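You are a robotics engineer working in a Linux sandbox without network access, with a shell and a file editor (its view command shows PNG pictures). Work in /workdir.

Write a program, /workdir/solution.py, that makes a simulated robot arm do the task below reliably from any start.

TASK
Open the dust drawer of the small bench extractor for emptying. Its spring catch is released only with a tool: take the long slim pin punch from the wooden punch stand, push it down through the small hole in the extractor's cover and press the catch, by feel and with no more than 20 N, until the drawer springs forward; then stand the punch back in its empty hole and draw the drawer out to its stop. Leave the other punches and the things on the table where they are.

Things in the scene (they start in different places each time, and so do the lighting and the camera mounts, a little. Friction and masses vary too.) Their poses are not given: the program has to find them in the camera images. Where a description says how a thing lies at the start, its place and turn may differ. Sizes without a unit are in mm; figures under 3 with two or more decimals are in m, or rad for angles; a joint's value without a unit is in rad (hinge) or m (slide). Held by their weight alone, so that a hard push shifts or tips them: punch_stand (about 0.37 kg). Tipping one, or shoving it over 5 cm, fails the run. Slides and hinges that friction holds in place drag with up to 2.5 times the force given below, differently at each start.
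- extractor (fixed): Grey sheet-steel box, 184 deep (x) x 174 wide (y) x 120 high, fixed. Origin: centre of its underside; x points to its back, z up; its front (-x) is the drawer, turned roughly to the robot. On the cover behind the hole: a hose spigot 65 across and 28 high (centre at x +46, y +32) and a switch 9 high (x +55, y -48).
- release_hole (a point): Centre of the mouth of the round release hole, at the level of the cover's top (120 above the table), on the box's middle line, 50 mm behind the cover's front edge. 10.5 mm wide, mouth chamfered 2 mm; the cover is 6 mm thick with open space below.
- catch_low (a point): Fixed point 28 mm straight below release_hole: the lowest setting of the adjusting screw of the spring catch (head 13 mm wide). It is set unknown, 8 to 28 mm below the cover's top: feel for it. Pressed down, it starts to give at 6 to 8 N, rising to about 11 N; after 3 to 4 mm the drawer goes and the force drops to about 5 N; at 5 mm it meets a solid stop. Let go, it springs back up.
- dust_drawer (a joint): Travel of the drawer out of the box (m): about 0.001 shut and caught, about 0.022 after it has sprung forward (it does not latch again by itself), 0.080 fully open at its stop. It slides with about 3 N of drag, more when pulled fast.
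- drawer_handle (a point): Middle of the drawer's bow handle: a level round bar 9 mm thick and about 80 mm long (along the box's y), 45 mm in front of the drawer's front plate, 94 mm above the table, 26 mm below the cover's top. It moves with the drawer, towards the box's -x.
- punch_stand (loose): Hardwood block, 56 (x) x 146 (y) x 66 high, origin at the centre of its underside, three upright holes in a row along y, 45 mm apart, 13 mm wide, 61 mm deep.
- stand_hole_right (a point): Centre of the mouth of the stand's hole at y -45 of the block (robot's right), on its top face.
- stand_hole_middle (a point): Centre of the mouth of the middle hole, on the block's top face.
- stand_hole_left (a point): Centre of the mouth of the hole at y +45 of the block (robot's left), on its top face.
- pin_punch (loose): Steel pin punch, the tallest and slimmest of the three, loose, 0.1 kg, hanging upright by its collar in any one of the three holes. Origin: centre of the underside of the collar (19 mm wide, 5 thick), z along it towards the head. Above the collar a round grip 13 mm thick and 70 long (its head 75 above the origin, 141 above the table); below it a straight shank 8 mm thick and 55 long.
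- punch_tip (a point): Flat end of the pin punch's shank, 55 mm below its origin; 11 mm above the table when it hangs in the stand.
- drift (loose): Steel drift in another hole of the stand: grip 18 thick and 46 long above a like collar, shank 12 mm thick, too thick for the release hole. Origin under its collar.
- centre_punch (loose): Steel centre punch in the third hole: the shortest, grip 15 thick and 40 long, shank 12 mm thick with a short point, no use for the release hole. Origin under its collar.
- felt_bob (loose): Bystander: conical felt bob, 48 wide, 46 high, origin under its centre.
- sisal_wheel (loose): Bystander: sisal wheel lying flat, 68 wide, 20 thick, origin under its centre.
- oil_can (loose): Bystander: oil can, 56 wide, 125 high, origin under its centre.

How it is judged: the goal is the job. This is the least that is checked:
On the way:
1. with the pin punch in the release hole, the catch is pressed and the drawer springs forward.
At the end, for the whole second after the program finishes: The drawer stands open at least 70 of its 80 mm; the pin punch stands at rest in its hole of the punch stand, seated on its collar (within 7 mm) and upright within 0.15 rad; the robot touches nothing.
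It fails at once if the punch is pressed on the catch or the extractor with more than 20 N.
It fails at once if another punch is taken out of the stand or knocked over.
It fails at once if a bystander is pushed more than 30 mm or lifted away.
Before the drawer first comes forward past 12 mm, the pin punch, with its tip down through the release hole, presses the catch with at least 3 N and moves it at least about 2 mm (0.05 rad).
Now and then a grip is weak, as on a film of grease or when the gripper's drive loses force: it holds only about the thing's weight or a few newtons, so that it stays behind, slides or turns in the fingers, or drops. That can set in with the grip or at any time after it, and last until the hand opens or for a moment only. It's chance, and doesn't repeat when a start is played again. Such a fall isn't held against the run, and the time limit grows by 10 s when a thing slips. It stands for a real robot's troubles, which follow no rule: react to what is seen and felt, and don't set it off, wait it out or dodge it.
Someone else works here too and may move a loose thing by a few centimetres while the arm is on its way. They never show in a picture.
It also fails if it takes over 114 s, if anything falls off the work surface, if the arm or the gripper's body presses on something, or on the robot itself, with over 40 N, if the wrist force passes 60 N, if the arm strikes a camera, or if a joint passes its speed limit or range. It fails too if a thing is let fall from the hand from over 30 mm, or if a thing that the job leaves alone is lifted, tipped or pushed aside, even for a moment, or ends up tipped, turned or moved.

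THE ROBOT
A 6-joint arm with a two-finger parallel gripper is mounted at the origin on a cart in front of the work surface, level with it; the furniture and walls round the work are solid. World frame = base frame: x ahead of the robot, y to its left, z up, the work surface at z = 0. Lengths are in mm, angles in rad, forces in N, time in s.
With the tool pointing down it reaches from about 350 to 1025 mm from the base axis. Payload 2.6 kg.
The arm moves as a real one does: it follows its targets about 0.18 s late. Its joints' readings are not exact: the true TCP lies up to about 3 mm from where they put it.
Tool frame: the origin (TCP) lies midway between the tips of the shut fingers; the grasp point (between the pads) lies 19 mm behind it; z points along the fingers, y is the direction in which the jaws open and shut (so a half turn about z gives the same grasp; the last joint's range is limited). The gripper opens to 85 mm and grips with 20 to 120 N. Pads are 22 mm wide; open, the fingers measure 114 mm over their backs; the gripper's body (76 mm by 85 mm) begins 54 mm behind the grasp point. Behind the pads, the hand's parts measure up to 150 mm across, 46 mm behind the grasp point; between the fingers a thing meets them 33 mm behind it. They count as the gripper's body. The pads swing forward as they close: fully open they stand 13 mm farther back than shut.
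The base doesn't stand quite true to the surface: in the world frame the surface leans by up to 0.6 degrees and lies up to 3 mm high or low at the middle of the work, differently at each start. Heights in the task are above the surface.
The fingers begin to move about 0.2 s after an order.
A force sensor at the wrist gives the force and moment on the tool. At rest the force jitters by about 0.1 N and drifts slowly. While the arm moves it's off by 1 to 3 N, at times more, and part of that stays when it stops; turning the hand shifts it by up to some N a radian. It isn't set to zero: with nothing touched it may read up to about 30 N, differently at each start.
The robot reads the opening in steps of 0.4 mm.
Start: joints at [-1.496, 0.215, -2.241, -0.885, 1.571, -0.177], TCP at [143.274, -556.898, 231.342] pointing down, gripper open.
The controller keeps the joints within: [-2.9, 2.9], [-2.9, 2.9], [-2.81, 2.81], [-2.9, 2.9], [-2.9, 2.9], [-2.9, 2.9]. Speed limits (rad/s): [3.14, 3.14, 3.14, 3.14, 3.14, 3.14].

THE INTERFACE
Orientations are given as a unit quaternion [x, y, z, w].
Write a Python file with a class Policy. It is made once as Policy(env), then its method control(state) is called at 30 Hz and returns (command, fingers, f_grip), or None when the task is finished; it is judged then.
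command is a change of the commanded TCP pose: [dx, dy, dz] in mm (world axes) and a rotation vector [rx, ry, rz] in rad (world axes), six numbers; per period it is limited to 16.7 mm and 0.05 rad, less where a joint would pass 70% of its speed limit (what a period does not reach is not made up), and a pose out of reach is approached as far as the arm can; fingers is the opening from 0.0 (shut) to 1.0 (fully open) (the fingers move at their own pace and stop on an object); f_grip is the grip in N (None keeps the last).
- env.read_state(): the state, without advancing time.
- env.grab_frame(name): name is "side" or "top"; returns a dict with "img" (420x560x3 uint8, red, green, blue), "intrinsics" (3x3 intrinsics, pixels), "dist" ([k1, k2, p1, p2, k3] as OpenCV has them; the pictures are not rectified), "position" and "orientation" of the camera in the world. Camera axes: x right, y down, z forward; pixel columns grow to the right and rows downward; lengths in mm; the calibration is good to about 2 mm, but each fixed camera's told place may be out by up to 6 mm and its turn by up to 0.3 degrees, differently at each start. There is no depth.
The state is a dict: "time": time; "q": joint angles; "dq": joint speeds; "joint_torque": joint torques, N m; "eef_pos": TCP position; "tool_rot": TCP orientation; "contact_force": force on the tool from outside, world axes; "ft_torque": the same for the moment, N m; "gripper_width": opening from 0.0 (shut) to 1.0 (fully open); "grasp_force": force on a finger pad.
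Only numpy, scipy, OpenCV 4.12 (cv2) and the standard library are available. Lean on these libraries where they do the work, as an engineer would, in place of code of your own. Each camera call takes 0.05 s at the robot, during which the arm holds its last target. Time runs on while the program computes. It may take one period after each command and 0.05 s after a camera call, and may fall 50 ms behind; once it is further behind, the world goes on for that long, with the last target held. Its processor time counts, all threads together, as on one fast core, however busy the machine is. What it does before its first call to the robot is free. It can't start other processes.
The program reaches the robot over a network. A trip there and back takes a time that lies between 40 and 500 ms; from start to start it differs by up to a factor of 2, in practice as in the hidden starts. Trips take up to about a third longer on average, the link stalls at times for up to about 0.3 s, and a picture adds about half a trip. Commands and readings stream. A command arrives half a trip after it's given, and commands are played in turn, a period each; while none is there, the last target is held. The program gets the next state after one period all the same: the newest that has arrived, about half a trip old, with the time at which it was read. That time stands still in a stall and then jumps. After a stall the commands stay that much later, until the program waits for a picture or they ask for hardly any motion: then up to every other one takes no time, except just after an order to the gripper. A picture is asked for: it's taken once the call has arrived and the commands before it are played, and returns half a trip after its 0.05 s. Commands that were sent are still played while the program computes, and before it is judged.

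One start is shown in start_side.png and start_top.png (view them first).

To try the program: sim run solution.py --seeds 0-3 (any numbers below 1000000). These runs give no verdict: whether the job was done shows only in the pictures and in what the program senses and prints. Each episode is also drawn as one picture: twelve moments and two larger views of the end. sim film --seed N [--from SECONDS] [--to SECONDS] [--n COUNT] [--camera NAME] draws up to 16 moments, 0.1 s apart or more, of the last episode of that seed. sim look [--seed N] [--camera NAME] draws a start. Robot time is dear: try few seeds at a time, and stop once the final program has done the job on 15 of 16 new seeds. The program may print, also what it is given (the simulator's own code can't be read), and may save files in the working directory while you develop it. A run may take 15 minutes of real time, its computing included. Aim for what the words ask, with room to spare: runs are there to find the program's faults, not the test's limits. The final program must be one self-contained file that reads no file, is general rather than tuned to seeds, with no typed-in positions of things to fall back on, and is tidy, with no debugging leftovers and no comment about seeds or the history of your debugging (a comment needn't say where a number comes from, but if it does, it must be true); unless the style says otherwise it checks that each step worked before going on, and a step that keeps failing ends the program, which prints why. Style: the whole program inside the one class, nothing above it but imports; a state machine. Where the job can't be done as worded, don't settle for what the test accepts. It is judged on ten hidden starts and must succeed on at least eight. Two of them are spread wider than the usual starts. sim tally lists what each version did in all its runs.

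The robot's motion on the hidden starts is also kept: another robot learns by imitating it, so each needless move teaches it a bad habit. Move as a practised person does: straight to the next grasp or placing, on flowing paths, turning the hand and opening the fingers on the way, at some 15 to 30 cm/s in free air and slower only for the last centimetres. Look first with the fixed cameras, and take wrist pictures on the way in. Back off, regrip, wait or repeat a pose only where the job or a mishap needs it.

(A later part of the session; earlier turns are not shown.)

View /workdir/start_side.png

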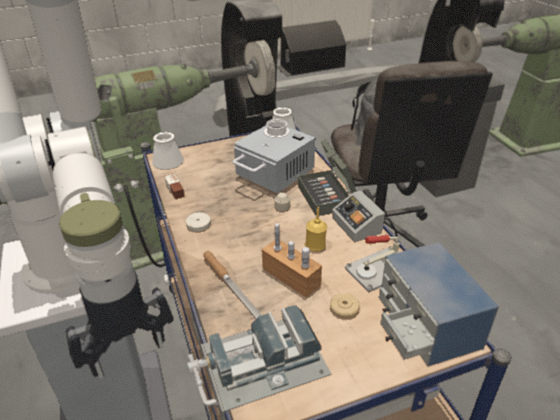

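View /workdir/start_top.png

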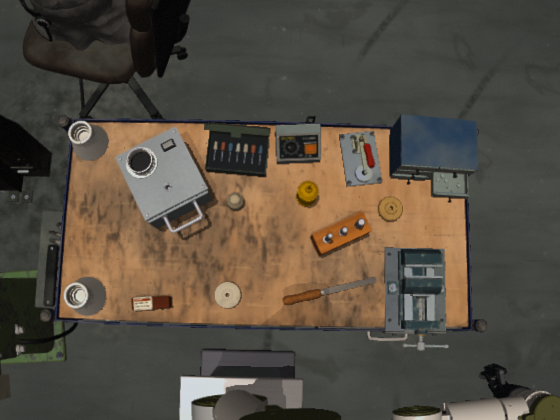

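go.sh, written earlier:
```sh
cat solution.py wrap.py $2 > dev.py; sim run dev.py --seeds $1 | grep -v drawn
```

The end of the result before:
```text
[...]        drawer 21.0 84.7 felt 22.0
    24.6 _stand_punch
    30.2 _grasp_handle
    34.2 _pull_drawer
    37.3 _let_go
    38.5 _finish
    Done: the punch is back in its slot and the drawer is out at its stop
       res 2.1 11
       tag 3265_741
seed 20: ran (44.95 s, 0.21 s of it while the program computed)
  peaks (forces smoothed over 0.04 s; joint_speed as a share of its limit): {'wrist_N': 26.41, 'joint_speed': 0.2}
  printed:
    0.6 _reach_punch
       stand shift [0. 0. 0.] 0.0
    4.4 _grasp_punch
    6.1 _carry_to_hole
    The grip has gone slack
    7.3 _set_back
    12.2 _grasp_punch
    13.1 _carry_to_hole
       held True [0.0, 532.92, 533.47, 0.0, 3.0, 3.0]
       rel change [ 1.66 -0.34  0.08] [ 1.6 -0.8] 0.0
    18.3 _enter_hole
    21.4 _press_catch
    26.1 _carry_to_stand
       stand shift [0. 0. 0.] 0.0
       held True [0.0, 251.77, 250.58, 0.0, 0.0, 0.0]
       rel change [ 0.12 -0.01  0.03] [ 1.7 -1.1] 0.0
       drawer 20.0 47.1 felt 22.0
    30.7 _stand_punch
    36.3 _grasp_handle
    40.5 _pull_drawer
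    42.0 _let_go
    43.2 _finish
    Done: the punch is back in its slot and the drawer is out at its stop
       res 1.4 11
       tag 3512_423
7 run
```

```bash
cd /workdir && wc -l solution.py && sed -n 1,620p solution.py
```

```bash
cd /workdir && sim film --seed 15 --from 26 --to 33.2; cat go.sh mk.py wrap.py ed.py
```

```text
1260 solution.py
import itertools

import cv2
import numpy as np
from scipy.optimize import least_squares, minimize, minimize_scalar
from scipy.spatial.transform import Rotation


class Policy:
    """Releases the extractor's catch with the pin punch, puts the punch back and opens the drawer.

    A state machine: each state is a generator method that yields one command per period and
    returns the next state. Units are mm, rad, N and s.

    The told camera poses are too coarse for the release hole. So the round cap on the wrist is
    sighted wherever the arm pauses, and camera poses, table plane and targets are adjusted together.
    """

    DT = 1 / 30
    UP = np.array([0.0, 0.0, 1.0])
    TIME_LIMIT = 112.0
    MAX_ENTRIES = 5
    WORK_AREA = ((310.0, 940.0), (-520.0, 560.0))  # the ranges of x and y that are searched

    # Robot
    START_TCP = (143.274, -556.898, 231.342)
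    START_YAW = -1.319
    LOOKOUT = (300.0, -430.0, 260.0)  # where the arm hides little of the table
    FULL_OPENING = 85.0
    CAP_BACK, CAP_OUT, CAP_ASIDE = 285.7, 0.5, 0.5  # centre of the wrist cap's face from the TCP
    CAP_RINGS = ((0.0, 31.5), (2.5, 34.0), (19.0, 34.0))  # depth below that face, radius
    # Sections of the nearly shut hand: depth behind the TCP, half width, half thickness
    HAND = ((0, 22, 11), (35, 30, 13), (65, 60, 18), (75, 38, 36), (110, 38, 36), (150, 38, 36))
    FREE_SPEED = 270.0
    TURN_SPEED = 0.8
    ACCELERATION = 600.0

    # Extractor, in its own frame
    COVER = (92.5, 87.0, 120.0)  # half depth, half width, height
    HOLE = (-42.7, 0.0, 120.0)
    HANDLE = (-144.0, 0.0, 94.0)  # at zero travel
    SPRUNG, STOP = 22.0, 80.0

    # Stand and punches
    STAND = (28.0, 73.0, 66.0)
    SLOTS = (-45.0, 0.0, 45.0)
    PUNCHES = ((6.5, 141.0), (9.0, 117.0), (7.5, 111.0))  # grip radius, head height; pin punch first
    SHANK = 55.0
    GRASP_HEIGHT = 30.0  # TCP above the underside of the collar
    BALANCE = 26.0  # where a lying punch is taken, above its origin
    SLANT = 0.78  # of the hand that takes it
    LYING_SLOPE = 0.04  # of a punch that lies on its collar and head, tip up
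    CARRY_HEIGHT = 168.0  # of the punch's tip

    # The adjustment's unknowns, with their prior spreads
    UNKNOWNS = {
        "top": (3.5, 3.5, 3.5, 0.003, 0.003, 0.003),  # camera shift and turn
        "side": (3.5, 3.5, 3.5, 0.003, 0.003, 0.003),
        "table": (2.0, 0.005, 0.005),  # height and slopes
        "wrist": (0.0015, 0.0015),  # error of the tool axis
        "hole": (30.0, 30.0),
        "slot": (30.0, 30.0),
        "held": (10.0, 30.0),  # the punch's offset in the fingers, across and along itself
    }

    def __init__(self, env):
        cv2.setNumThreads(1)
        self.env = env
        self.state = None
        self.stale = 0
        self.pos = np.array(self.START_TCP)
        self.attitude = np.array([self.START_YAW, 0.0])
        self.opening = self.FULL_OPENING
        self.grip = 60.0
        self.tare = np.zeros(3)

        # Pictures kept as backdrops, and what the first ones show
        self.first_view = self.later_view = None
        self.first_guess = self.box_yaw = self.stand_yaw = self.order = self.slot_point = None
        self.stand_first = self.stand_now = None  # the stand's pose as the side camera has it

        self.spread = np.concatenate(list(self.UNKNOWNS.values()))
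        self.solution = np.zeros(len(self.spread))
        self.est = self._unpack(self.solution)
        self.sightings = []
        self.held_sightings = []

        # The punch in the fingers
        self.lean = 0.0  # its angle to the fingers
        self.play = 1.0  # how far it may lie to the side of where it is thought to
        self.sure = False  # whether it is known how far it sticks out
        self.unsettled = False  # whether it may have moved since it was last located
        self.stray = self.pick_tilt = self.jaw_sign = None  # for retaking it when it is lost

        self.pressed = self.released = False
        self.travel = self.SPRUNG
        self.entries = {}
        self.running = self._survey()

    def control(self, state):
        fresh = self.state is None or state["time"] > self.state["time"]
        self.stale = 0 if fresh else self.stale + 1
        self.state = state
        self.unsettled |= self.opening == 0 and self._slack()
        if state["time"] > self.TIME_LIMIT:
            return self._give_up("out of time")
        while True:
            try:
                return next(self.running), self.opening / self.FULL_OPENING, self.grip
            except StopIteration as done:
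                following = done.value
            if following is None:
                return None
            name = following.__name__.strip("_")
            self.entries[name] = self.entries.get(name, 0) + 1
            if self.entries[name] > self.MAX_ENTRIES:
                return self._give_up(f"the step '{name}' keeps failing")
            self.running = following()

    @staticmethod
    def _give_up(reason):
        print("Stopped:", reason)

    # ------------------------------------------------------------------ states

    def _survey(self):
        """Find the extractor, the stand and the pin punch in both cameras."""
        top, side = self._picture("top"), self._picture("side")
        self.first_view = {"top": top, "side": side}
        box, stand = self._find_extractor(top, side), self._find_stand(top, side)
        if box is None or stand is None:
            print("Cannot make out the", "extractor" if box is None else "punch stand")
            yield from self._hold(0.3)
            return self._survey
        self.box_yaw, self.stand_yaw = box[0][2], stand[0][2]
        orders = list(itertools.permutations(range(3)))
        self.order = orders[np.argmin(self._misfits(top, stand[0], orders) + self._misfits(side, stand[1], orders))]
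        self.slot_point = (0.0, self.SLOTS[self.order.index(0)], self.STAND[2])
        self.first_guess = {"hole": self._place(box[0], self.HOLE), "slot": self._place(stand[0], self.slot_point)}
        self.stand_first = self.stand_now = stand[1]
        for frame, box_pose, stand_pose in zip((top, side), box, stand):
            for key, point in (("hole", self._place(box_pose, self.HOLE)),
                               ("slot", self._place(stand_pose, self.slot_point))):
                self._add_sighting(frame, lambda est, key=key: self._landmark(est, key),
                                   self._project(frame, point), 0.25)
        self._sight_cap(side, 0.8)
        self._adjust()
        return self._reach_punch

    def _reach_punch(self):
        """Go above the pin punch and look again, as the stand may have been moved."""
        self.opening = 40.0
        yield from self._move(self._arch(self._slot() + 95 * self.UP, 205.0), self._jaws_along(self._stand_heading()))
        side, _ = yield from self._look_at_hand()
        return self._grasp_punch if self._track_stand(side) else self._reach_punch

    def _grasp_punch(self):
        """Lower the fingers round the grip, close them and check the thickness."""
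        slot, shift = self._slot(), self._stand_shift()
        path = self._lined_up(slot + self.GRASP_HEIGHT * self.UP, 12.0)
        yield from self._move(path, self._jaws_along(self._stand_heading()), speed=110.0, corner=8.0,
                              abort=lambda: self._force()[2] > 10)
        if self._force()[2] > 10 or not (yield from self._close_on_punch()):
            yield from self._open(40.0)
            return self._reach_punch
        pos, rot = self._tool()

        def in_slot(est):
            gap = self._held_point(est, pos, rot, 0.0) - self._landmark(est, "slot") - shift
            return rot.inv().apply(gap)[[0, 2]] / [0.6, 0.4]

        self.held_sightings, self.lean, self.play, self.unsettled = [in_slot], 0.0, 1.0, False
        self._adjust()
        return self._carry_to_hole

    def _carry_to_hole(self):
        """Bring the tip above the release hole and measure how the punch sits in the fingers."""
        slot = self._slot()

        def slack_in_slot():
            offset = self._tip(commanded=True) - slot
            return self._slack() and offset[2] < -5 and np.linalg.norm(offset[:2]) < 6

        yield from self._carry(self._hole() + 36 * self.UP, self.box_yaw, slack_in_slot)
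        if self._empty():
            return self._find_punch
        if slack_in_slot():
            return self._set_back
        side, top = yield from self._look_at_hand()
        if self._empty():
            return self._find_punch
        self.later_view = {"top": top, "side": side}
        yield from self._check_grip(side, self.first_view["side"])
        return self._carry_to_stand if self.released else self._enter_hole

    def _set_back(self):
        """The grip has gone slack with the shank still in its slot: set the punch down and take it again."""
        print("The grip has gone slack")
        floor = self._slot()[2] + self.GRASP_HEIGHT + 1
        while self.pos[2] > floor and not (self._force()[2] > 5 and self._tool()[0][2] > self.pos[2] + 1):
            if self._empty():
                return self._find_punch
            yield self._creep(-self.UP, 25.0 if self._slack() else 10.0, 14.0 if self._slack() else 5.0)
        yield from self._open(24.0)
        return self._grasp_punch

    def _enter_hole(self):
        """Feel the tip into the release hole."""
        entered = yield from self._feel_into(self._hole, self.box_yaw, speed=4.0, lead=2.2)
        if self._empty():
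            return self._find_punch
        return self._press_catch if entered else self._carry_to_hole

    def _press_catch(self):
        """Feel for the catch and press until it has given way and its force falls."""
        peak, given, touched_at = 0.0, 0.0, None
        deadline = self.state["time"] + 20
        self.pressed = True
        while self.state["time"] < deadline:
            if self._empty():
                return self._find_punch
            force, depth = self._force(), self._hole()[2] - self._tip()[2]
            push = force[2]
            if push - 0.5 * np.linalg.norm(force[:2]) < 1.5 and peak < 5:
                touched_at, peak = None, 0.0
            elif touched_at is None:
                touched_at = depth
            if touched_at is None:
                pace = 8.0 if self.sure and push < 3 else 4.0
            else:
                peak, given = max(peak, push), depth - touched_at
                pace = np.clip(0.25 * (16.5 - push), 0, 2.5)
                if given > 3.0 and peak < 4.5 or given > 0.5 and self._slack():
                    return self._renew_grip
            if peak > 8 and push < peak - 3 or push > 15 or depth > 45:
                break
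            yield self._creep(-self.UP, pace, 5.0, give=True)
        self.released = peak > 8 and (given > 2.5 or push < peak - 3)
        if not self.released:
            print("The catch has not given way")
        return self._carry_to_stand if self.released and not self.unsettled else self._carry_to_hole

    def _renew_grip(self):
        """The punch slides in the fingers: open them a little while it stands on the catch, and grip again."""
        print("The punch slides in the fingers")
        yield from self._open(19.0)
        if not (yield from self._close_on_punch()):
            return self._find_punch
        self._assume_grip(self.est["held"] - [0, 4], (1.5, 5.0), self.lean)
        self.sure = False
        return self._press_catch

    def _carry_to_stand(self):
        """Bring the punch above its slot; check on the stand, the punch and the drawer."""
        yield from self._carry(self._slot() + 70 * self.UP, self._stand_heading())
        if self._empty():
            return self._find_punch
        side, top = yield from self._look_at_hand()
        if self._empty():
            return self._find_punch
        if not self._track_stand(side):
            return self._carry_to_stand
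        yield from self._check_grip(side, self.later_view["side"])
        travel = self._see_drawer((side, top), 36.0)
        if travel is not None:
            self.released, self.travel = travel > 12, travel
        if self.released or self._crosswise():
            return self._stand_punch
        print("The drawer has not sprung forward")
        return self._carry_to_hole

    def _stand_punch(self):
        """Lower the punch into its slot until the collar sits, then let go."""
        slot = self._slot()
        entered = yield from self._feel_into(self._slot, self._stand_heading(), speed=10.0, lead=5.0)
        if self._empty():
            return self._find_punch
        if not entered:
            return self._carry_to_stand
        rest = self.SHANK - 1.5 - (slot[2] - self._tip(commanded=True)[2])
        yield from self._move([self.pos - rest * self.UP], speed=70.0 if self.sure else 20.0,
                              abort=lambda: self._force()[2] > 5 or self._empty())
        deepest = self.SHANK + (12 if self.sure else 45)
        while self._force()[2] < 2.0 and slot[2] - self._tip()[2] < deepest and not self._empty():
            yield self._creep(-self.UP, 3.5, 2.2)
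        if self._empty():
            return self._find_punch
        short = self.SHANK - (slot[2] - self._tip()[2])
        if short > 25:
            print("The punch does not go down into its slot")
            return self._carry_to_stand
        yield from self._open(22.0 if self._crosswise() else 32.0)
        if abs(short) > 3:
            return self._find_punch
        return self._grasp_handle if self.released else self._reach_punch

    def _grasp_handle(self):
        """Take the handle's bar between the jaws."""
        self.opening = 32.0
        goal = self._handle(self.travel + 0.5) - 12 * self.UP
        yield from self._move(self._arch(goal, 190.0), self._jaws_along(self.box_yaw), gently=(0.0, 35.0))
        yield from self._close(30.0)
        if 6.0 < self._width() < 11.0:
            return self._pull_drawer
        print(f"Missed the handle (opening {self._width():.1f} mm)")
        return self._find_handle

    def _pull_drawer(self):
        """Draw the drawer out until its stop is felt, with the bar still between the jaws."""
        shut = self._handle(0.0)
        out = self._handle(1.0) - shut

        def holding():
            return 6.0 < self._width() < 13.0

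        yield from self._move([self.pos + (self.STOP - (self.pos - shut) @ out) * out], speed=70.0,
                              abort=lambda: -self._force() @ out > 22 or not holding())
        drag, deadline = np.inf, self.state["time"] + 6
        while self.state["time"] < deadline and holding():
            pull, self.travel = -self._force() @ out, (self._tool()[0] - shut) @ out
            if self.travel > self.STOP - 12:
                drag = min(drag, max(pull, 3.0))
            if self.travel > self.STOP - 6 and pull > min(drag + 3.5, 14):
                return self._let_go
            if pull > 22:
                break
            yield self._creep(out, 2.0, 6.0)
        print("The drawer did not come out to its stop")
        return self._find_handle

    def _let_go(self):
        """Release the handle and rise clear of it."""
        yield from self._open(32.0)
        yield from self._move([self.pos + 50 * self.UP])
        return self._finish

    def _finish(self):
        """Let the arm come to rest."""
        yield from self._hold(0.2)
        print("Done: the punch is back in its slot and the drawer is out at its stop")
        return None

    def _find_handle(self):
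        """After a mishap at the handle, move out of the top camera's way and look for it again."""
        yield from self._open(max(32.0, min(self._width() + 8, self.FULL_OPENING)))
        yield from self._move(self._arch(np.append(self._handle(40.0)[:2] - [0, 190], 200.0), 200.0))
        travel = self._see_drawer((yield from self._look("top", "side")), self.STOP + 6)
        if travel is None:
            print("Cannot make out the handle")
            return self._find_handle
        self.released, self.travel = travel > 12, travel
        if travel >= self.STOP - 2:
            return self._finish
        return self._grasp_handle if self.released else self._reach_punch

    def _find_punch(self):
        """The punch is out of the fingers: rise clear and see whether it stands in its slot."""
        yield from self._move([np.append(self.pos[:2], max(self.pos[2] + 10, 205.0))])
        side, = yield from self._look("side")
        self.opening = 40.0
        if self._track_stand(side) and self._in_slot(side):
            return self._grasp_handle if self.released else self._reach_punch
        return self._search_for_punch

    def _search_for_punch(self):
        """Clear the cameras' view and look for the punch in the release hole and on the table."""
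        print("The punch has been lost from the fingers")
        yield from self._move(self._arch(np.array(self.LOOKOUT), 260.0), self._jaws_along(0.0))
        side, top = yield from self._look("side", "top")
        self.later_view = {"top": top, "side": side}
        if self._track_stand(side) and self._in_slot(side):
            return self._grasp_handle if self.released else self._reach_punch
        self.stray = self._see_punch_in_hole(side, top)
        if self.stray is not None:
            return self._retake_from_hole
        self.stray = self._see_lying_punch(top)
        if self.stray is not None:
            return self._pick_up_punch
        print("Cannot make out the punch")
        return self._search_for_punch

    def _retake_from_hole(self):
        """Take the punch that stands or leans in the release hole, and draw it out along its axis."""
        axis, length = self.stray
        tilt = np.arccos(axis[2])
        attitude = self._jaws_along(self.box_yaw)
        if tilt > 0.05:
            yaw = np.arctan2(-axis[1], -axis[0])
            flips = np.round((self._bearing(self._hole()) - 0.8 - yaw) / np.pi)
            attitude = np.array([yaw + flips * np.pi, tilt * (-1) ** flips])
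        self.opening = 40.0
        goal = self._hole() + (length - 37) * axis
        yield from self._move(self._arch(goal + 60 * axis, 310.0) + [goal], attitude, corner=25.0, gently=(0.0, 45.0),
                              abort=lambda: self._force()[2] > 12)
        if not (yield from self._close_on_punch()):
            yield from self._open(40.0)
            yield from self._move([goal + 60 * axis])
            return self._search_for_punch
        self._assume_grip((0.0, 8.0), (5.0, 6.0))
        out = 140 - length
        yield from self._move([goal + out * axis], gently=(out, 0.0), abort=self._empty)
        return self._carry_to_hole

    def _pick_up_punch(self):
        """Take the lying punch with the hand slanted over its head, so that a turn of the wrist stands it up.

        Where a slanted hand has no room, take it from above and shift it first.
        """
        middle, yaw = self.stray
        outward = np.cos(yaw - self._bearing(middle))
        tilts = [self.SLANT] * bool(outward < 0.3) + [0.0, -0.25, 0.25, -0.45]
        self.pick_tilt = next((tilt for tilt in tilts if self._room_for_hand(middle, yaw, tilt)), None)
        if self.pick_tilt is None:
            return self._give_up("the fallen punch lies where the hand cannot take it")
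        self.jaw_sign = 1 if outward > np.cos(2.4) else -1  # the half turn that the last joint can reach
        self.opening = 28.0
        goal, attitude = self._over_lying(middle, yaw, self.pick_tilt)
        yield from self._move(self._arch(goal + 20 * self.UP, 260.0), attitude, gently=(0.0, 30.0))
        yield from self._look()
        yield from self._move([goal], speed=20.0, abort=lambda: self._force()[2] > 6)
        if self.pick_tilt == self.SLANT:
            return self._grip_slanted
        if (yield from self._close_on_punch()):
            return self._shift_punch
        yield from self._open(28.0)
        return self._search_for_punch

    def _shift_punch(self):
        """Lay the punch on a clear patch of table and slant the hand over it."""
        middle, yaw = self._clear_patch(self.later_view["top"])
        goal, attitude = self._over_lying(middle, yaw, self.pick_tilt)
        yield from self._move(self._arch(goal + 8 * self.UP, 190.0), attitude, gently=(10.0, 30.0), abort=self._empty)
        while self._force()[2] < 2.5 and self.pos[2] > goal[2] + 0.5 and not self._empty():
            yield self._creep(-self.UP, 8.0, 4.0)
        if self._empty():
            return self._search_for_punch
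        yield from self._open(22.0)
        goal, attitude = self._over_lying(middle, yaw, self.SLANT)
        yield from self._move([self.pos + 9 * self.UP])
        yield from self._move([goal + 2 * self.UP], attitude)
        yield from self._move([goal], speed=10.0)
        return self._grip_slanted

    def _grip_slanted(self):
        """Close the slanted hand on the lying punch."""
        yield from self._hold(0.2)
        if not (yield from self._close_on_punch()):
            yield from self._open(28.0)
            return self._search_for_punch
        lean = self.jaw_sign * (np.pi / 2 + self.LYING_SLOPE - self.SLANT)
        self._assume_grip((0.0, self.BALANCE - self.GRASP_HEIGHT), (2.0, 2.0), lean)
        return self._carry_to_stand

    def _over_lying(self, middle, yaw, tilt):
        """The TCP and attitude for a lying punch, with the pads' lowest corners just off the surface."""
        twist = (self._bearing(middle) - yaw + np.pi * (self.jaw_sign > 0)) % (2 * np.pi) - np.pi
        goal = middle + (11 * abs(np.sin(tilt)) - 6.0) * self.UP
        return goal, np.array([self._bearing(middle) - twist, self.jaw_sign * tilt])

    def _room_for_hand(self, grasp, yaw, tilt):
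        """Whether a hand tilted over a lying punch stays clear of the extractor and the stand."""
        towards_tip = np.array([np.cos(yaw), np.sin(yaw), 0])
        back = np.cos(tilt) * self.UP - np.sin(tilt) * towards_tip
        jaws = np.cross(self.UP, towards_tip)
        flat = np.cross(jaws, back)
        hand = np.array([grasp + depth * back + j * wide * jaws + f * thick * flat
                         for j in (-1, 0, 1) for f in (-1, 0, 1) for depth, wide, thick in self.HAND])
        box = self._hole() - self._place((0, 0, self.box_yaw), self.HOLE)
        stand = self._slot() - self._place((0, 0, self._stand_heading()), self.slot_point)
        out = self.travel * self.released
        for centre, yaw, low, high in ((box, self.box_yaw, (-102 - out, -89, -9), (94, 89, 118)),
                                       (box, self.box_yaw, (-150 - out, -47, -9), (-90, 47, 100)),
                                       (box, self.box_yaw, (13, -1, 100), (79, 65, 148)),
                                       (stand, self._stand_heading(), (-29, -74, -9), (29, 74, 68)),
                                       (stand, self._stand_heading(), (-11, -56, 0), (11, 56, 119))):
            local = self._place((0, 0, -yaw), hand - centre)
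            if ((local > low) & (local < high)).all(1).any():
                return False
        return True

    # ------------------------------------------------------------------ motion

    @staticmethod
    def _rotation(attitude):
        """An attitude is the yaw of the tool's x axis and the tilt of the fingers towards that axis."""
        return Rotation.from_euler("yxz", [attitude[1], np.pi, attitude[0]])

    @staticmethod
    def _jaws_along(heading):
        return np.array([heading - np.pi / 2, 0.0])

    def _tool(self):
        return np.array(self.state["eef_pos"]), Rotation.from_quat(self.state["tool_rot"])

    def _force(self):
        return self.state["contact_force"] - self.tare

    def _width(self):
        return self.state["gripper_width"] * self.FULL_OPENING

    def _slack(self):
        """Whether the jaws have lost most of their force."""
        return self.state["grasp_force"] < 0.5 * self.grip

    def _empty(self):
        return self._width() < 5.0

    def _step(self, pos, attitude=None):
        """The command that takes the commanded pose to the given one."""
        attitude = self.attitude if attitude is None else attitude
        turn = self._rotation(attitude) * self._rotation(self.attitude).inv()
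        command = np.append(pos - self.pos, turn.as_rotvec())
        self.pos, self.attitude = pos, attitude
        return command

    def _hold(self, seconds):
        for _ in range(round(seconds / self.DT)):
            yield np.zeros(6)

    def _arch(self, goal, height):
        """Waypoints up to a safe height, across, and down to the goal."""
        if np.linalg.norm((goal - self.pos)[:2]) < 3:
            return [goal]
        return [np.append(self.pos[:2], max(height, self.pos[2])), np.append(goal[:2], max(height, goal[2])), goal]

    def _lined_up(self, goal, within):
        """Waypoints straight down to the goal; a small offset is taken up `within` the first of the descent."""
        near = np.linalg.norm((goal - self.pos)[:2]) < 9
        return [np.append(goal[:2], max(self.pos[2] - within * near, goal[2])), goal]

    def _move(self, waypoints, attitude=None, speed=FREE_SPEED, corner=45.0, gently=(0.0, 0.0), abort=None):
        """Follow the waypoints with rounded corners, turning the hand while it moves sideways.

        `gently` gives the lengths at the start and at the end that are covered slowly.
        """
        s, path = self._rounded([self.pos, *waypoints], corner)
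        first = self.attitude
        turn = np.zeros(2) if attitude is None else attitude - first
        progress = np.append(0, np.cumsum(np.linalg.norm(np.diff(path, axis=0) * [1, 1, 0.02], axis=1)))
        progress /= progress[-1]
        bend = np.linalg.norm(np.gradient(np.gradient(path, s, axis=0), s, axis=0), axis=1)
        limit = np.min([np.full(len(s), speed),
                        np.sqrt(2 * self.ACCELERATION / (bend + 1e-6)),
                        self.TURN_SPEED / (np.linalg.norm(turn) * np.gradient(progress, s) + 1e-9),
                        np.where(s < gently[0], np.minimum(8 + 3.5 * s, 60), speed),
                        np.where(s[-1] - s < gently[1], 80, speed)], 0)
        limit[[0, -1]] = 0
        gain = 2 * self.ACCELERATION * s
        v = np.sqrt(np.maximum(0, np.minimum(np.minimum.accumulate(limit ** 2 - gain) + gain,
                                             np.minimum.accumulate((limit ** 2 + gain)[::-1])[::-1] - gain)))
        times = np.append(0, np.cumsum(2 * np.diff(s) / (v[1:] + v[:-1])))
        reached = np.interp(np.arange(-3, times[-1] / self.DT + 5) * self.DT, times, s)
        for here in np.convolve(reached, np.ones(5) / 5, "valid"):
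            if abort is not None and abort():
                return
            yield self._step(np.array([np.interp(here, s, column) for column in path.T]),
                             first + turn * np.interp(here, s, progress))

    def _rounded(self, points, corner):
        """Arc lengths and evenly spaced points of a polyline whose corners are rounded off."""
        knots = points[:1]
        for point in points[1:]:
            if np.linalg.norm(point - knots[-1]) > 0.05:
                knots.append(point)
        if len(knots) == 1:
            knots.append(knots[0] + 0.05 * self.UP)
        path, t = knots[:1], np.linspace(0, 1, 15)[:, None]
        for i, at in enumerate(knots[1:-1], 1):
            a, b = (at + (knots[k] - at) * min(0.99 if k in (0, len(knots) - 1) else 0.49,
                                               corner / np.linalg.norm(knots[k] - at)) for k in (i - 1, i + 1))
            path.extend((1 - t) ** 2 * a + 2 * t * (1 - t) * at + t ** 2 * b)
        path = np.array(path + knots[-1:])
        along = np.append(0, np.cumsum(np.linalg.norm(np.diff(path, axis=0), axis=1)))
        s = np.linspace(0, along[-1], int(along[-1]) + 8)
        return s, np.stack([np.interp(s, along, column) for column in path.T], 1)

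    def _creep(self, direction, speed, lead, give=False):
        """One slow step that never takes the command more than `lead` past the latest reading.

        This bounds the force on contact however late the readings are. With `give`, the hand also
        yields to side forces.
        """
        room = lead - (self.pos - self.state["eef_pos"]) @ direction
        step = direction * np.clip(room, 0, speed * self.DT)
        if give:
            sideways = self._force() * [1, 1, 0]
            size = np.linalg.norm(sideways)
            step = step + sideways / (size + 1e-9) * np.clip(0.5 * (size - 1.0), 0, 1.5) * self.DT
        return self._step(self.pos + step * (self.stale < 3))

    def _close(self, grip):
        self.opening, self.grip = 0.0, grip
        steady, deadline = 0, self.state["time"] + 2.5
        started = last = self._width()
        while steady < 3 and self.state["time"] < deadline:
            yield np.zeros(6)
            if not self.stale:
                steady = steady + 1 if abs(self._width() - last) < 0.5 and self._width() < started - 1 else 0
                last = self._width()

    def _close_on_punch(self):
        yield from self._close(60.0)
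        if 10.0 < self._width() < 13.0:
            return True
        print(f"Missed the pin punch (opening {self._width():.1f} mm)")
        return False

    def _open(self, opening):
        wanted, deadline = min(opening - 1, self._width() + 4), self.state["time"] + 2
        self.opening = opening
        while self._width() < wanted and self.state["time"] < deadline:
            yield np.zeros(6)

    def _look(self, *cameras):
        """Let the arm settle, take pictures, and zero the force."""
        yield from self._hold(0.25)
        frames = [self._picture(name) for name in cameras]
        self.tare = np.array(self.state["contact_force"])
        return frames
```

```text
picture: /workdir/pics/part_2_15.png
python3 mk.py $2; sim run dev.py --seeds $1 | grep -v drawn
import sys
s=open('solution.py').read()
for a,b in (("        if slipped:\n","        self.note = (slipped, in_place, scores.max(), rows[i, j], columns[i, j], tilts[k])\n"),
 ("        return travels[score.argmax()]","        self.note2=score\n"),("        return present < absent","        self.note3=absent-present\n"),
 ("        return (axes[i], lengths","        self.note4=score.max()\n"),("        return (np.append(pose[:2], level)","        self.note5=([f[0] for f in fits],pose,level)\n")):
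    assert s.count(a)==1,a; s=s.replace(a,b+a)
open('dev.py','w').write(s+open('wrap.py').read()+''.join(open(f).read() for f in sys.argv[1:]))


import pickle as _pk, os as _os, time as _tm
_Base = Policy
class Policy(_Base):
    def __init__(s, env):
        super().__init__(env); s.L=[]; s.P=[]; s.N=[]; s.cur=None
    def _picture(s,name):
        f=super()._picture(name); s.P.append(({k:v for k,v in f.items() if k not in ('rgb','tool')},s.state,s.running.__name__)); return f
    def _see_held_punch(s,side,b):
        r=super()._see_held_punch(side,b); print('   held',r['plain'],np.round(s.note,2).tolist()); return r
    def _check_grip(s,*a):
        t0=s._tip()-s._hole(); z=s._tool()[0]; yield from super()._check_grip(*a); print('   rel change',(s._tip()-s._hole()-t0-s._tool()[0]+z).round(2),s.est['held'].round(1),round(s.lean,3))

    def _see_drawer(s,*f):
        r=super()._see_drawer(*f); print('   drawer',r,s.note2.max().round(1),'felt',round(s.travel,1)); return r
    def _in_slot(s,f):
        r=super()._in_slot(f); print('   in slot',r,round(s.note3,2)); return r
    def _see_punch_in_hole(s,*f):
        r=super()._see_punch_in_hole(*f); print('   in hole',r,round(s.note4,2)); return r
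    def _see_lying_punch(s,f):
        r=super()._see_lying_punch(f); print('   lying',s.note5[:3]); return r
    def _clear_patch(s,f):
        r=super()._clear_patch(f); print('   patch',r); return r
    def _track_stand(s,side):
        r=super()._track_stand(side); print('   stand shift',s._stand_shift().round(1),round(s.stand_now[2]-s.stand_first[2],3)); return r
    def control(s,st):
        r=super().control(st)
        if s.running is not s.cur:
            s.cur=s.running; print(f"{s.state['time']:.1f} {s.cur.__name__}",end='\n')
        s.L.append((st,s.pos.copy(),s.tare.copy(),s.running.__name__,s.opening,s._tip() if hasattr(s,'first_guess') else 0,s._landmark(s.est,'hole') if hasattr(s,'first_guess') else 0))
        if r is None:
            if s.sightings: print('   res',np.abs(np.concatenate([g(s.est) for g in s.sightings+s.held_sightings])).max().round(1),len(s.sightings))
            _os.makedirs('runs',exist_ok=True)
            tag='%d_%d'%tuple(np.abs(s.P[0][0]['position'][:2]*10)); print('   tag',tag)
            _pk.dump(dict(L=s.L,P=s.P,N=s.N,est=s.est,grasp=getattr(s,'G',None),truth=getattr(s,'truth',None)),open(f'runs/{tag}.pkl','wb'))
        return r
import re
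def sub(old,new,path='/workdir/solution.py',n=1):
    s=open(path).read(); assert s.count(old)==n,(s.count(old),old); open(path,'w').write(s.replace(old,new))
def meth(name,new,path='/workdir/solution.py'):
    s=open(path).read()
    m=re.search(r'    def %s\(.*?(?=\n    (def |@|# ---)|\Z)'%name,s,re.S); assert m,name
    open(path,'w').write(s[:m.start()]+new.strip('\n')+'\n'+s[m.end():])
```

```bash
cd /workdir && sed -n 620,1000p solution.py
```

View /workdir/pics/part_2_15.png

```text

    def _look_at_hand(self):
        """Take both pictures and refine the estimates with the wrist cap."""
        frames = yield from self._look("side", "top")
        for frame in frames:
            self._sight_cap(frame)
        self._adjust()
        return frames

    def _check_grip(self, side, backdrop):
        """Update where the punch sits in the fingers.

        Shadows can mimic a longer punch, so a long slide is confirmed from higher up, against another backdrop.
        """
        seen = self._see_held_punch(side, backdrop)
        if seen["slipped"] and seen["slide"] > 9:
            yield from self._move([self.pos + 45 * self.UP])
            side, = yield from self._look("side")
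            seen = self._see_held_punch(side, backdrop)
        if seen["slipped"]:
            print("The punch sits differently in the fingers")
            aside, spread = self.est["held"][0], self.play + 40 * abs(seen["turn"])
            self.held_sightings = [lambda est: (est["held"][:1] - aside) / spread]
            self.lean, self.unsettled = self.lean + seen["turn"], False
        if seen["pixel"] is not None:
            self._add_sighting(side, lambda est: self._held_point(est, *side["tool"], 20.0), seen["pixel"],
                               np.array([0.25, 0.8]), self.held_sightings)
            self._adjust()
        self.sure = seen["plain"]

    def _tip(self, commanded=False):
        """Where the held punch's tip is, by the latest reading or by the latest command."""
        pose = (self.pos, self._rotation(self.attitude)) if commanded else self._tool()
        return self._held_point(self.est, *pose, self.SHANK)

    def _crosswise(self):
        return abs(self.lean) > 0.5

    def _upright(self, tip, heading):
        """The TCP and attitude that hold the punch upright with its tip at the given point."""
        attitude = self._jaws_along(heading) - [0, self.lean]
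        if self._crosswise():
            # The hand leans away from the robot, where the wrist has room.
            attitude[0] = heading if self.lean > 0 else max(heading, self._bearing(tip) + 0.45) - np.pi
        return tip - self._held_point(self.est, np.zeros(3), self._rotation(attitude), self.SHANK), attitude

    @staticmethod
    def _bearing(point):
        """About the base joint's angle with the tool at this point."""
        return np.arctan2(point[1], point[0]) - 0.18

    def _carry(self, tip, heading, abort=lambda: False):
        """Lift the punch straight out of whatever it is in and bring its tip to the given point."""
        goal, attitude = self._upright(tip, heading)
        waypoints = self._arch(goal, goal[2] + self.CARRY_HEIGHT - tip[2])
        sunk = np.clip(124.0 - self._tip(commanded=True)[2], 0, 60)
        if sunk > 0:
            # Joint friction swings the loaded tool towards the base as it starts to rise.
            outward = np.append(self.pos[:2], 0) / np.linalg.norm(self.pos[:2])
            outward *= np.clip(0.25 * self._force()[2], 0, 2.0)
            waypoints = [self.pos + outward + 6 * self.UP, waypoints[0] + outward] + waypoints[1:]
        yield from self._move(waypoints, attitude, corner=35.0, gently=(sunk, 0.0),
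                              abort=lambda: self._empty() or abort())

    def _feel_into(self, hole, heading, speed, lead):
        """Lower the tip into the mouth hole(); after landing on the rim, lift and try beside it."""
        view = (hole() - self.first_view["side"]["position"]) * [1, 1, 0]
        view /= np.linalg.norm(view)
        across = np.cross(self.UP, view)
        ring = [3.2 * (np.cos(a) * view + np.sin(a) * across) for a in np.radians([180, 0, 120, 300, 60, 240])]
        for offset in [np.zeros(3), *ring, 2 * ring[0], 2 * ring[1]]:
            mouth = hole()
            clearance, through = (3.0, 5.0) if self.sure else (10.0, 10.0)
            goal, attitude = self._upright(mouth + offset + clearance * self.UP, heading)
            drop = max(self.pos[2] - goal[2], 1.0)
            yield from self._move(self._lined_up(goal, 0.4 * drop), attitude, speed=np.clip(2.5 * drop, 20, 100),
                                  corner=8.0, abort=lambda: self._empty() or self._force()[2] > 7)
            deadline, touched_at = self.state["time"] + 12, None
            while self.state["time"] < deadline:
                force, depth = self._force()[2], mouth[2] - self._tip()[2]
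                if self._empty():
                    return False
                if touched_at is None and force > (2.5 if depth > -clearance - 2 else 7):
                    touched_at, deadline = depth, self.state["time"] + 1.6
                if depth > (through if touched_at is None else touched_at + 2.0):
                    return True
                if touched_at is None:
                    yield self._creep(-self.UP, speed, lead)
                else:
                    yield self._creep(-self.UP, np.clip(0.3 * (12 - force), 0, 2.5), lead + 1, give=True)
            print("Landed on the rim of the hole")
            pose = self._tool()
            self.held_sightings.append(
                lambda est, pose=pose, z=mouth[2]: (self._held_point(est, *pose, self.SHANK)[2:] - z) / 0.25)
            self._adjust()
            self.sure = abs(self._tip()[2] - hole()[2]) < 1.5
            yield from self._move([self.pos + 12 * self.UP], speed=25.0)
            yield from self._hold(0.2)
        return False

    # ------------------------------------------------------------------ estimation

    def _unpack(self, solution):
        sizes = np.cumsum([len(spread) for spread in self.UNKNOWNS.values()])
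        return dict(zip(self.UNKNOWNS, np.split(solution * self.spread, sizes[:-1])))

    def _landmark(self, est, key):
        """The release hole's mouth, or the pin punch's slot where it was first seen."""
        point = self.first_guess[key] + np.append(est[key], 0)
        return point + self._table_height(est, point) * self.UP

    @staticmethod
    def _table_height(est, point):
        return est["table"] @ [1.0, point[0] - 570.0, point[1]]

    def _stand_shift(self):
        return self._place(self.stand_now, self.slot_point) - self._place(self.stand_first, self.slot_point)

    def _hole(self):
        return self._landmark(self.est, "hole")

    def _slot(self):
        return self._landmark(self.est, "slot") + self._stand_shift()

    def _stand_heading(self):
        return self.stand_yaw + self.stand_now[2] - self.stand_first[2]

    def _handle(self, travel):
        offset = self._place((0, 0, self.box_yaw), np.subtract(self.HANDLE, self.HOLE) - [travel, 0, 0])
        return self._hole() + offset + self.est["table"][1:] @ offset[:2] * self.UP

    def _held_point(self, est, pos, rot, below):
        """A point on the held punch's axis, `below` its origin."""
        aside, along = est["held"] + [0, self.GRASP_HEIGHT + below]
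        c, s = np.cos(self.lean), np.sin(self.lean)
        offset = rot.apply([aside * c + along * s, 0, along * c - aside * s])
        return pos + offset - np.append(est["wrist"], 0) * offset[2]

    def _assume_grip(self, held, spread, lean=0.0):
        """Start afresh from a guess of the punch's offset in the fingers."""
        self.held_sightings = [lambda est: (est["held"] - held) / spread]
        self.lean, self.play, self.unsettled = lean, spread[0], True
        self._adjust()

    @staticmethod
    def _corrected(frame, est):
        error = est[frame["name"]]
        return dict(frame, position=frame["position"] + error[:3], rot=cv2.Rodrigues(error[3:])[0] @ frame["rot"])

    def _add_sighting(self, frame, point, pixel, sigma, into=None):
        """Record that point(est) was seen at a pixel."""
        def residual(est):
            return (self._project(self._corrected(frame, est), point(est)) - pixel) / sigma
        (self.sightings if into is None else into).append(residual)

    def _adjust(self):
        """Robust least squares over all sightings and priors."""
        def residuals(solution):
            est = self._unpack(solution)
            return np.concatenate([solution] + [sighting(est) for sighting in self.sightings + self.held_sightings])

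        start = self.solution
        base = residuals(start)
        slope = np.stack([(residuals(start + 0.1 * unit) - base) / 0.1 for unit in np.eye(len(start))], 1)
        fit = least_squares(lambda step: base + slope @ step, 0 * start, lambda step: slope.copy(), loss="huber",
                            f_scale=2.5, max_nfev=15)
        self.solution = start + fit.x
        self.est = self._unpack(self.solution)

    # ------------------------------------------------------------------ seeing things

    def _find_extractor(self, top, side):
        """The extractor's pose (x, y, yaw) as each camera has it, or None."""
        rgb, points = self._plan_view(top, *self.WORK_AREA, self.COVER[2], 8.0)
        tint = np.log((rgb[..., 0] + 8) / (rgb[..., 2] + 8))
        grey = np.clip((np.percentile(tint, 65) - tint) / 0.45, 0, 1)
        light = rgb.mean(2)
        dark = np.clip(1.6 - light / (0.35 * np.percentile(light, 70)), 0, 1)

        def shape(x, y, yaw):
            outside, from_spigot = np.maximum(abs(x) - self.COVER[0], abs(y) - self.COVER[1]), np.hypot(x - 52, y - 38)
            cover, surround, bore = (m / m.sum() for m in (
                (outside < 0) & (from_spigot > 36), (outside > 0) & (outside < 24), from_spigot < 22))
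            return cover - surround, 0.5 * bore - cover

        pose = self._match((grey, dark), points, shape, 150.0, np.radians(np.arange(-50, 81, 6)))
        plain = [[x, y, self.COVER[2]] for x in (-65, -45, -20, 0) for y in (-60, -40, -25, 25, 40, 60)]
        lid = self._lid(*self.COVER)
        rim = self._along(lid, 5.0)
        shifts = np.arange(-16, 17, 2.0)
        pose, quality = self._fit_edges(self._likeness(top, self._place(pose, plain)),
                                        lambda x: self._project(top, self._place(x, rim)), pose, (10, 10, 0.1),
                                        (shifts, shifts, np.arange(-0.1, 0.11, 0.02)))
        if quality < 0.45:
            return None
        image, shifts = self._likeness(side, self._place(pose, plain)), np.arange(-30, 31, 1.5)
        xy, _ = self._fit_edges(image, lambda x: self._project(side, self._place((*x, pose[2]), rim)), pose[:2],
                                (20, 20), (shifts, shifts))
        near = self._along(lid[1:3], 4.0) - [0, 1.0, 0]  # from the side, the cover looks this much wider
        xy, _ = self._fit_edges(image, lambda x: self._project(side, self._place((*x, pose[2]), near)), xy, (20, 20))
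        return pose, np.append(xy, pose[2])

    def _find_stand(self, top, side):
        """The stand's pose as each camera has it, or None."""
        middle, reach = np.mean(self.WORK_AREA, 1), np.ptp(self.WORK_AREA, axis=1) / 2
        pose = self._match_stand(top, np.append(middle, 0), reach, np.arange(-84, 90, 8), flat=True)
        pose, _ = self._fit_stand(top, pose)
        face = self._place(pose, [[x, y, self.STAND[2]] for x in (-17, 17) for y in range(-60, 61, 10)])
        rim, shifts = self._along(self._lid(*self.STAND), 3.0), np.arange(-6, 7, 1.5)
        pose, quality = self._fit_edges(self._likeness(top, face), lambda x: self._project(top, self._place(x, rim)),
                                        pose, (10, 10, 0.1), (shifts, shifts, np.arange(-0.06, 0.07, 0.02)))
        seen, side_quality = self._fit_stand(side, self._match_stand(side, pose, (80, 80), np.arange(-8, 9, 8)))
        if min(quality, side_quality) < 0.35 or np.linalg.norm((seen - pose)[:2]) > 28:
            return None
        return pose, seen

    def _track_stand(self, side):
        """Follow the stand in the side camera; False if it is not to be seen."""
        pose, quality = self._fit_stand(side, self._match_stand(side, self.stand_now, (90, 90), np.arange(-32, 33, 8)))
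        if quality < 0.35:
            print("Cannot make out the punch stand")
            return False
        moved = np.linalg.norm(self._place(pose, self.slot_point) - self._place(self.stand_now, self.slot_point))
        if moved > 1.2:
            self.stand_now = pose
        return True

    def _match_stand(self, frame, around, reach, turns, flat=False):
        """Coarse search for the stand's red-brown silhouette near a pose; `flat` leaves out its sides."""
        hx, hy, height = self.STAND
        margin = np.add(reach, 0 if flat else 110)
        rgb, points = self._plan_view(frame, around[0] + np.array([-1, 1]) * margin[0],
                                      around[1] + np.array([-1, 1]) * margin[1], height / (1 if flat else 2), 6.0)
        tint = np.log((rgb[..., 0] + 8) / (rgb[..., 1] + 8))
        wood = np.log(self._wood_ratio(frame))
        red = np.clip((tint - wood) / (0.45 * wood), 0, 1)
        ray = np.append(around[:2], height / 2) - frame["position"]
        smear = (0 if flat else height / 2) * ray / ray[2]

        def shape(x, y, yaw):
            dx, dy, _ = self._place((0, 0, -yaw), smear)
            outside = np.min([np.maximum(abs(x - k * dx) - hx, abs(y - k * dy) - hy) for k in np.linspace(-1, 1, 7)], 0)
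            body, surround = outside < 0, (outside > 0) & (outside < 16)
            return [body / body.sum() - surround / surround.sum()]

        return self._match([red], points, shape, 100.0 if flat else 140.0, around[2] + np.radians(turns))

    def _fit_stand(self, frame, pose):
        """Fit the block's silhouette in a colour difference that is zero on the table, lit or shaded."""
        hx, hy, height = self.STAND
        image = np.maximum(frame["rgb"] @ np.float32([1, -self._wood_ratio(frame), 0]), -6)
        corners = np.array(list(itertools.product((-hx, hx), (-hy, hy), (0.0, height))))
        shifts = np.arange(-14, 15, 2.0)
        for grid in ((shifts, shifts, np.arange(-0.15, 0.16, 0.03)), None):
            pixels = self._project(frame, self._place(pose, corners)).astype(np.float32)
            hull = corners[cv2.convexHull(pixels, returnPoints=False)[:, 0]]
            rim = self._along(zip(hull, np.roll(hull, -1, 0)), 3.0)
            pose, quality = self._fit_edges(image, lambda x: self._project(frame, self._place(x, rim)), pose,
                                            (15, 15, 0.1), grid)
        return pose, quality

    def _in_slot(self, side):
        """Whether the stand looks more as it does with the pin punch in it than without."""
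        present, absent = self._misfits(side, self.stand_now, [self.order, [kind or None for kind in self.order]])
        return present < absent - 0.08

    def _misfits(self, frame, pose, orders):
        """Draw the stand with the punches in each order (None: slot empty) and compare with the picture."""
        angles = np.linspace(0, 2 * np.pi, 16, endpoint=False)
        ring = np.stack([np.cos(angles), np.sin(angles), 0 * angles], 1)
        slots = self._place(pose, [[0, y, 0] for y in self.SLOTS])
        hx, hy, height = self.STAND

        def cylinder(base, radius, *levels):
            return np.vstack([base + ring * radius + z * self.UP for z in levels])

        zone = np.vstack([cylinder(slot, 16, height, 146) for slot in slots])
        pixels = self._project(frame, zone)
        corner = np.floor(pixels.min(0)).astype(int)
        w, h = np.ceil(pixels.max(0)).astype(int) - corner + 1

        def fill(canvas, points, colour):
            fine = (self._project(frame, points) - corner + 0.5) * 4 - 0.5
            cv2.fillConvexPoly(canvas, cv2.convexHull((fine * 16).astype(np.int32)), colour, shift=4)

        mask = np.zeros((4 * h, 4 * w), np.uint8)
        fill(mask, zone, 1)
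        mask = mask[2::4, 2::4] > 0
        seen = frame["rgb"][corner[1]:corner[1] + h, corner[0]:corner[0] + w][mask] @ [[0, 2], [0, 0], [1, -2]]
        misfits = []
        for order in orders:
            canvas = np.zeros((4 * h, 4 * w, 3), np.uint8)
            fill(canvas, self._place(pose, list(itertools.product((-hx, hx), (-hy, hy), (0, height)))), (255, 0, 0))
            for i in np.argsort(-np.linalg.norm(slots - frame["position"], axis=1)):
                if order[i] is None:
                    continue
                radius, head = self.PUNCHES[order[i]]
                fill(canvas, cylinder(slots[i], 9.3, height, height + 5), (0, 255, 0))
                fill(canvas, cylinder(slots[i], radius - 0.3, height + 5, head - 2), (0, 255, 0))
                fill(canvas, cylinder(slots[i], radius - 1, head - 1), (0, 0, 255))
            parts = cv2.resize(canvas, (w, h), interpolation=cv2.INTER_AREA) / 255
            parts = np.column_stack([cv2.GaussianBlur(parts, (0, 0), 0.6)[mask], np.ones(len(seen))])
            error = seen - parts @ np.linalg.lstsq(parts, seen, rcond=None)[0]
            misfits.append(np.log(np.abs(error).mean(0)).sum())
        return np.array(misfits)

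    def _sight_cap(self, frame, sigma=0.25):
        """Locate the olive cap on the wrist, leaving out the tab that points to the forearm."""
        pos, rot = frame["tool"]
        axis, heading = rot.apply(self.UP), frame["base_turn"]
        aside = np.cross(axis, [np.cos(heading), np.sin(heading), 0])
        aside /= np.linalg.norm(aside)
        out = np.cross(aside, axis)
        centre = pos - self.CAP_BACK * axis + self.CAP_OUT * out + self.CAP_ASIDE * aside
        angles = np.linspace(0, 2 * np.pi, 48, endpoint=False)
        ring = np.cos(angles)[:, None] * out + np.sin(angles)[:, None] * aside
        rings = [centre + depth * axis + radius * ring for depth, radius in self.CAP_RINGS]
        pixels = self._project(frame, np.vstack(rings))
        hull = cv2.convexHull(pixels.astype(np.float32), returnPoints=False)[:, 0]
        hull = np.append(hull, hull[0])
        length = np.append(0, np.cumsum(np.linalg.norm(np.diff(pixels[hull], axis=0), axis=1)))
        spots = np.arange(0, length[-1], 1.2)
        spots = spots[np.interp(spots, length, np.cos(angles)[hull % len(angles)]) > -0.9]
        here, ahead, behind = (np.stack([np.interp(spots + k, length, column, period=length[-1])
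                                         for column in pixels[hull].T], 1) for k in (0, 0.5, -0.5))
        outline, shifts = np.array([here, here + ahead - behind]), np.arange(-9, 9.1, 0.5)
        shift, quality = self._fit_edges(frame["rgb"] @ np.float32([-0.6, 1, -0.4]), lambda x: outline + x, (0, 0),
                                         (5, 5), (shifts, shifts))
        if quality > 0.5:
            self._add_sighting(frame, lambda est: centre - self.CAP_BACK * np.append(est["wrist"], 0),
                               self._project(frame, centre) + shift, sigma)

    def _see_held_punch(self, side, backdrop):
        """Locate the held punch against an earlier picture.

        Gives the pixel of the point 20 mm below its origin (None if it does not show); whether it has slipped,
        and by what slide and turn; and whether it is plain that it sticks out no farther than thought.
        """
        pos, rot = side["tool"]
        camera = self._corrected(side, self.est)
        origin = self._held_point(self.est, pos, rot, 0.0)
        down = self._held_point(self.est, pos, rot, 1.0) - origin
        across = np.cross(down, origin - camera["position"])
        across /= np.linalg.norm(across)
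        rows, columns = np.mgrid[-70:121:1.0, -50:51:1.0]
        points = origin + rows[..., None] * down + columns[..., None] * across
        agreement, expected = self._steel_evidence(camera, backdrop, points, (abs(columns) <= 2) & (rows < 20))
        tilt_cost = 3.5  # per degree

        def score(place):
            cover = self._silhouette(rows - place[0], columns - place[1], place[2])
            return (cover * (2 * agreement - cover * expected)).sum() - tilt_cost * abs(place[2])

        tilts = np.arange(-15, 16, 3.0)
        covers = [self._silhouette(*np.mgrid[-66:67:1.0, -30:31:1.0], tilt) for tilt in tilts]
        scores = np.array([self._correlate(agreement, 2 * cover) - self._correlate(expected, cover ** 2)
                           - tilt_cost * abs(tilt) for cover, tilt in zip(covers, tilts)])
        protrusion = self.est["held"][1] + rows
        scores *= (protrusion > -20) & (protrusion < 45) & (rows > -50) & (abs(columns) < 22)
        k, i, j = np.unravel_index(scores.argmax(), scores.shape)
        aside = minimize_scalar(lambda x: -score((0, x, 0)), bounds=(-4, 4), options={"xatol": 0.05})
        place, in_place = np.array([0, aside.x, 0]), -aside.fun
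        slipped = scores.max() > max(0 if self.unsettled else 1.03 * in_place + 16, 100)
        if slipped:
            place = np.array([rows[i, j], columns[i, j], tilts[k]])
            place = minimize(lambda p: -score(p), place, method="Nelder-Mead", options={
                "initial_simplex": place + np.eye(4, 3), "xatol": 0.1, "fatol": 0.1, "maxfev": 70}).x
        slide, shift, tilt = place * [1, 1, np.pi / 180]
        seen_share = rot.apply([np.cos(self.lean), 0, -np.sin(self.lean)]) @ across
        pixel = self._project(camera, origin + (slide + 20) * down + (shift + 20 * tilt) * across)
        shows = slipped or in_place > 60
        return {"pixel": pixel if shows else None, "slipped": slipped, "slide": slide,
                "turn": tilt * seen_share / (seen_share ** 2 + 0.06),
                "plain": shows and not slipped and scores[len(tilts) // 2][rows > 9].max() < in_place - 15}

    def _steel_evidence(self, camera, backdrop, points, on_punch):
        """Take each point's pixel as a mix of steel and backdrop.

        Returns how far it has changed towards steel, and how far it would under solid steel.
        Fingers, broad shadows and moved things count for nothing.
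        """
```

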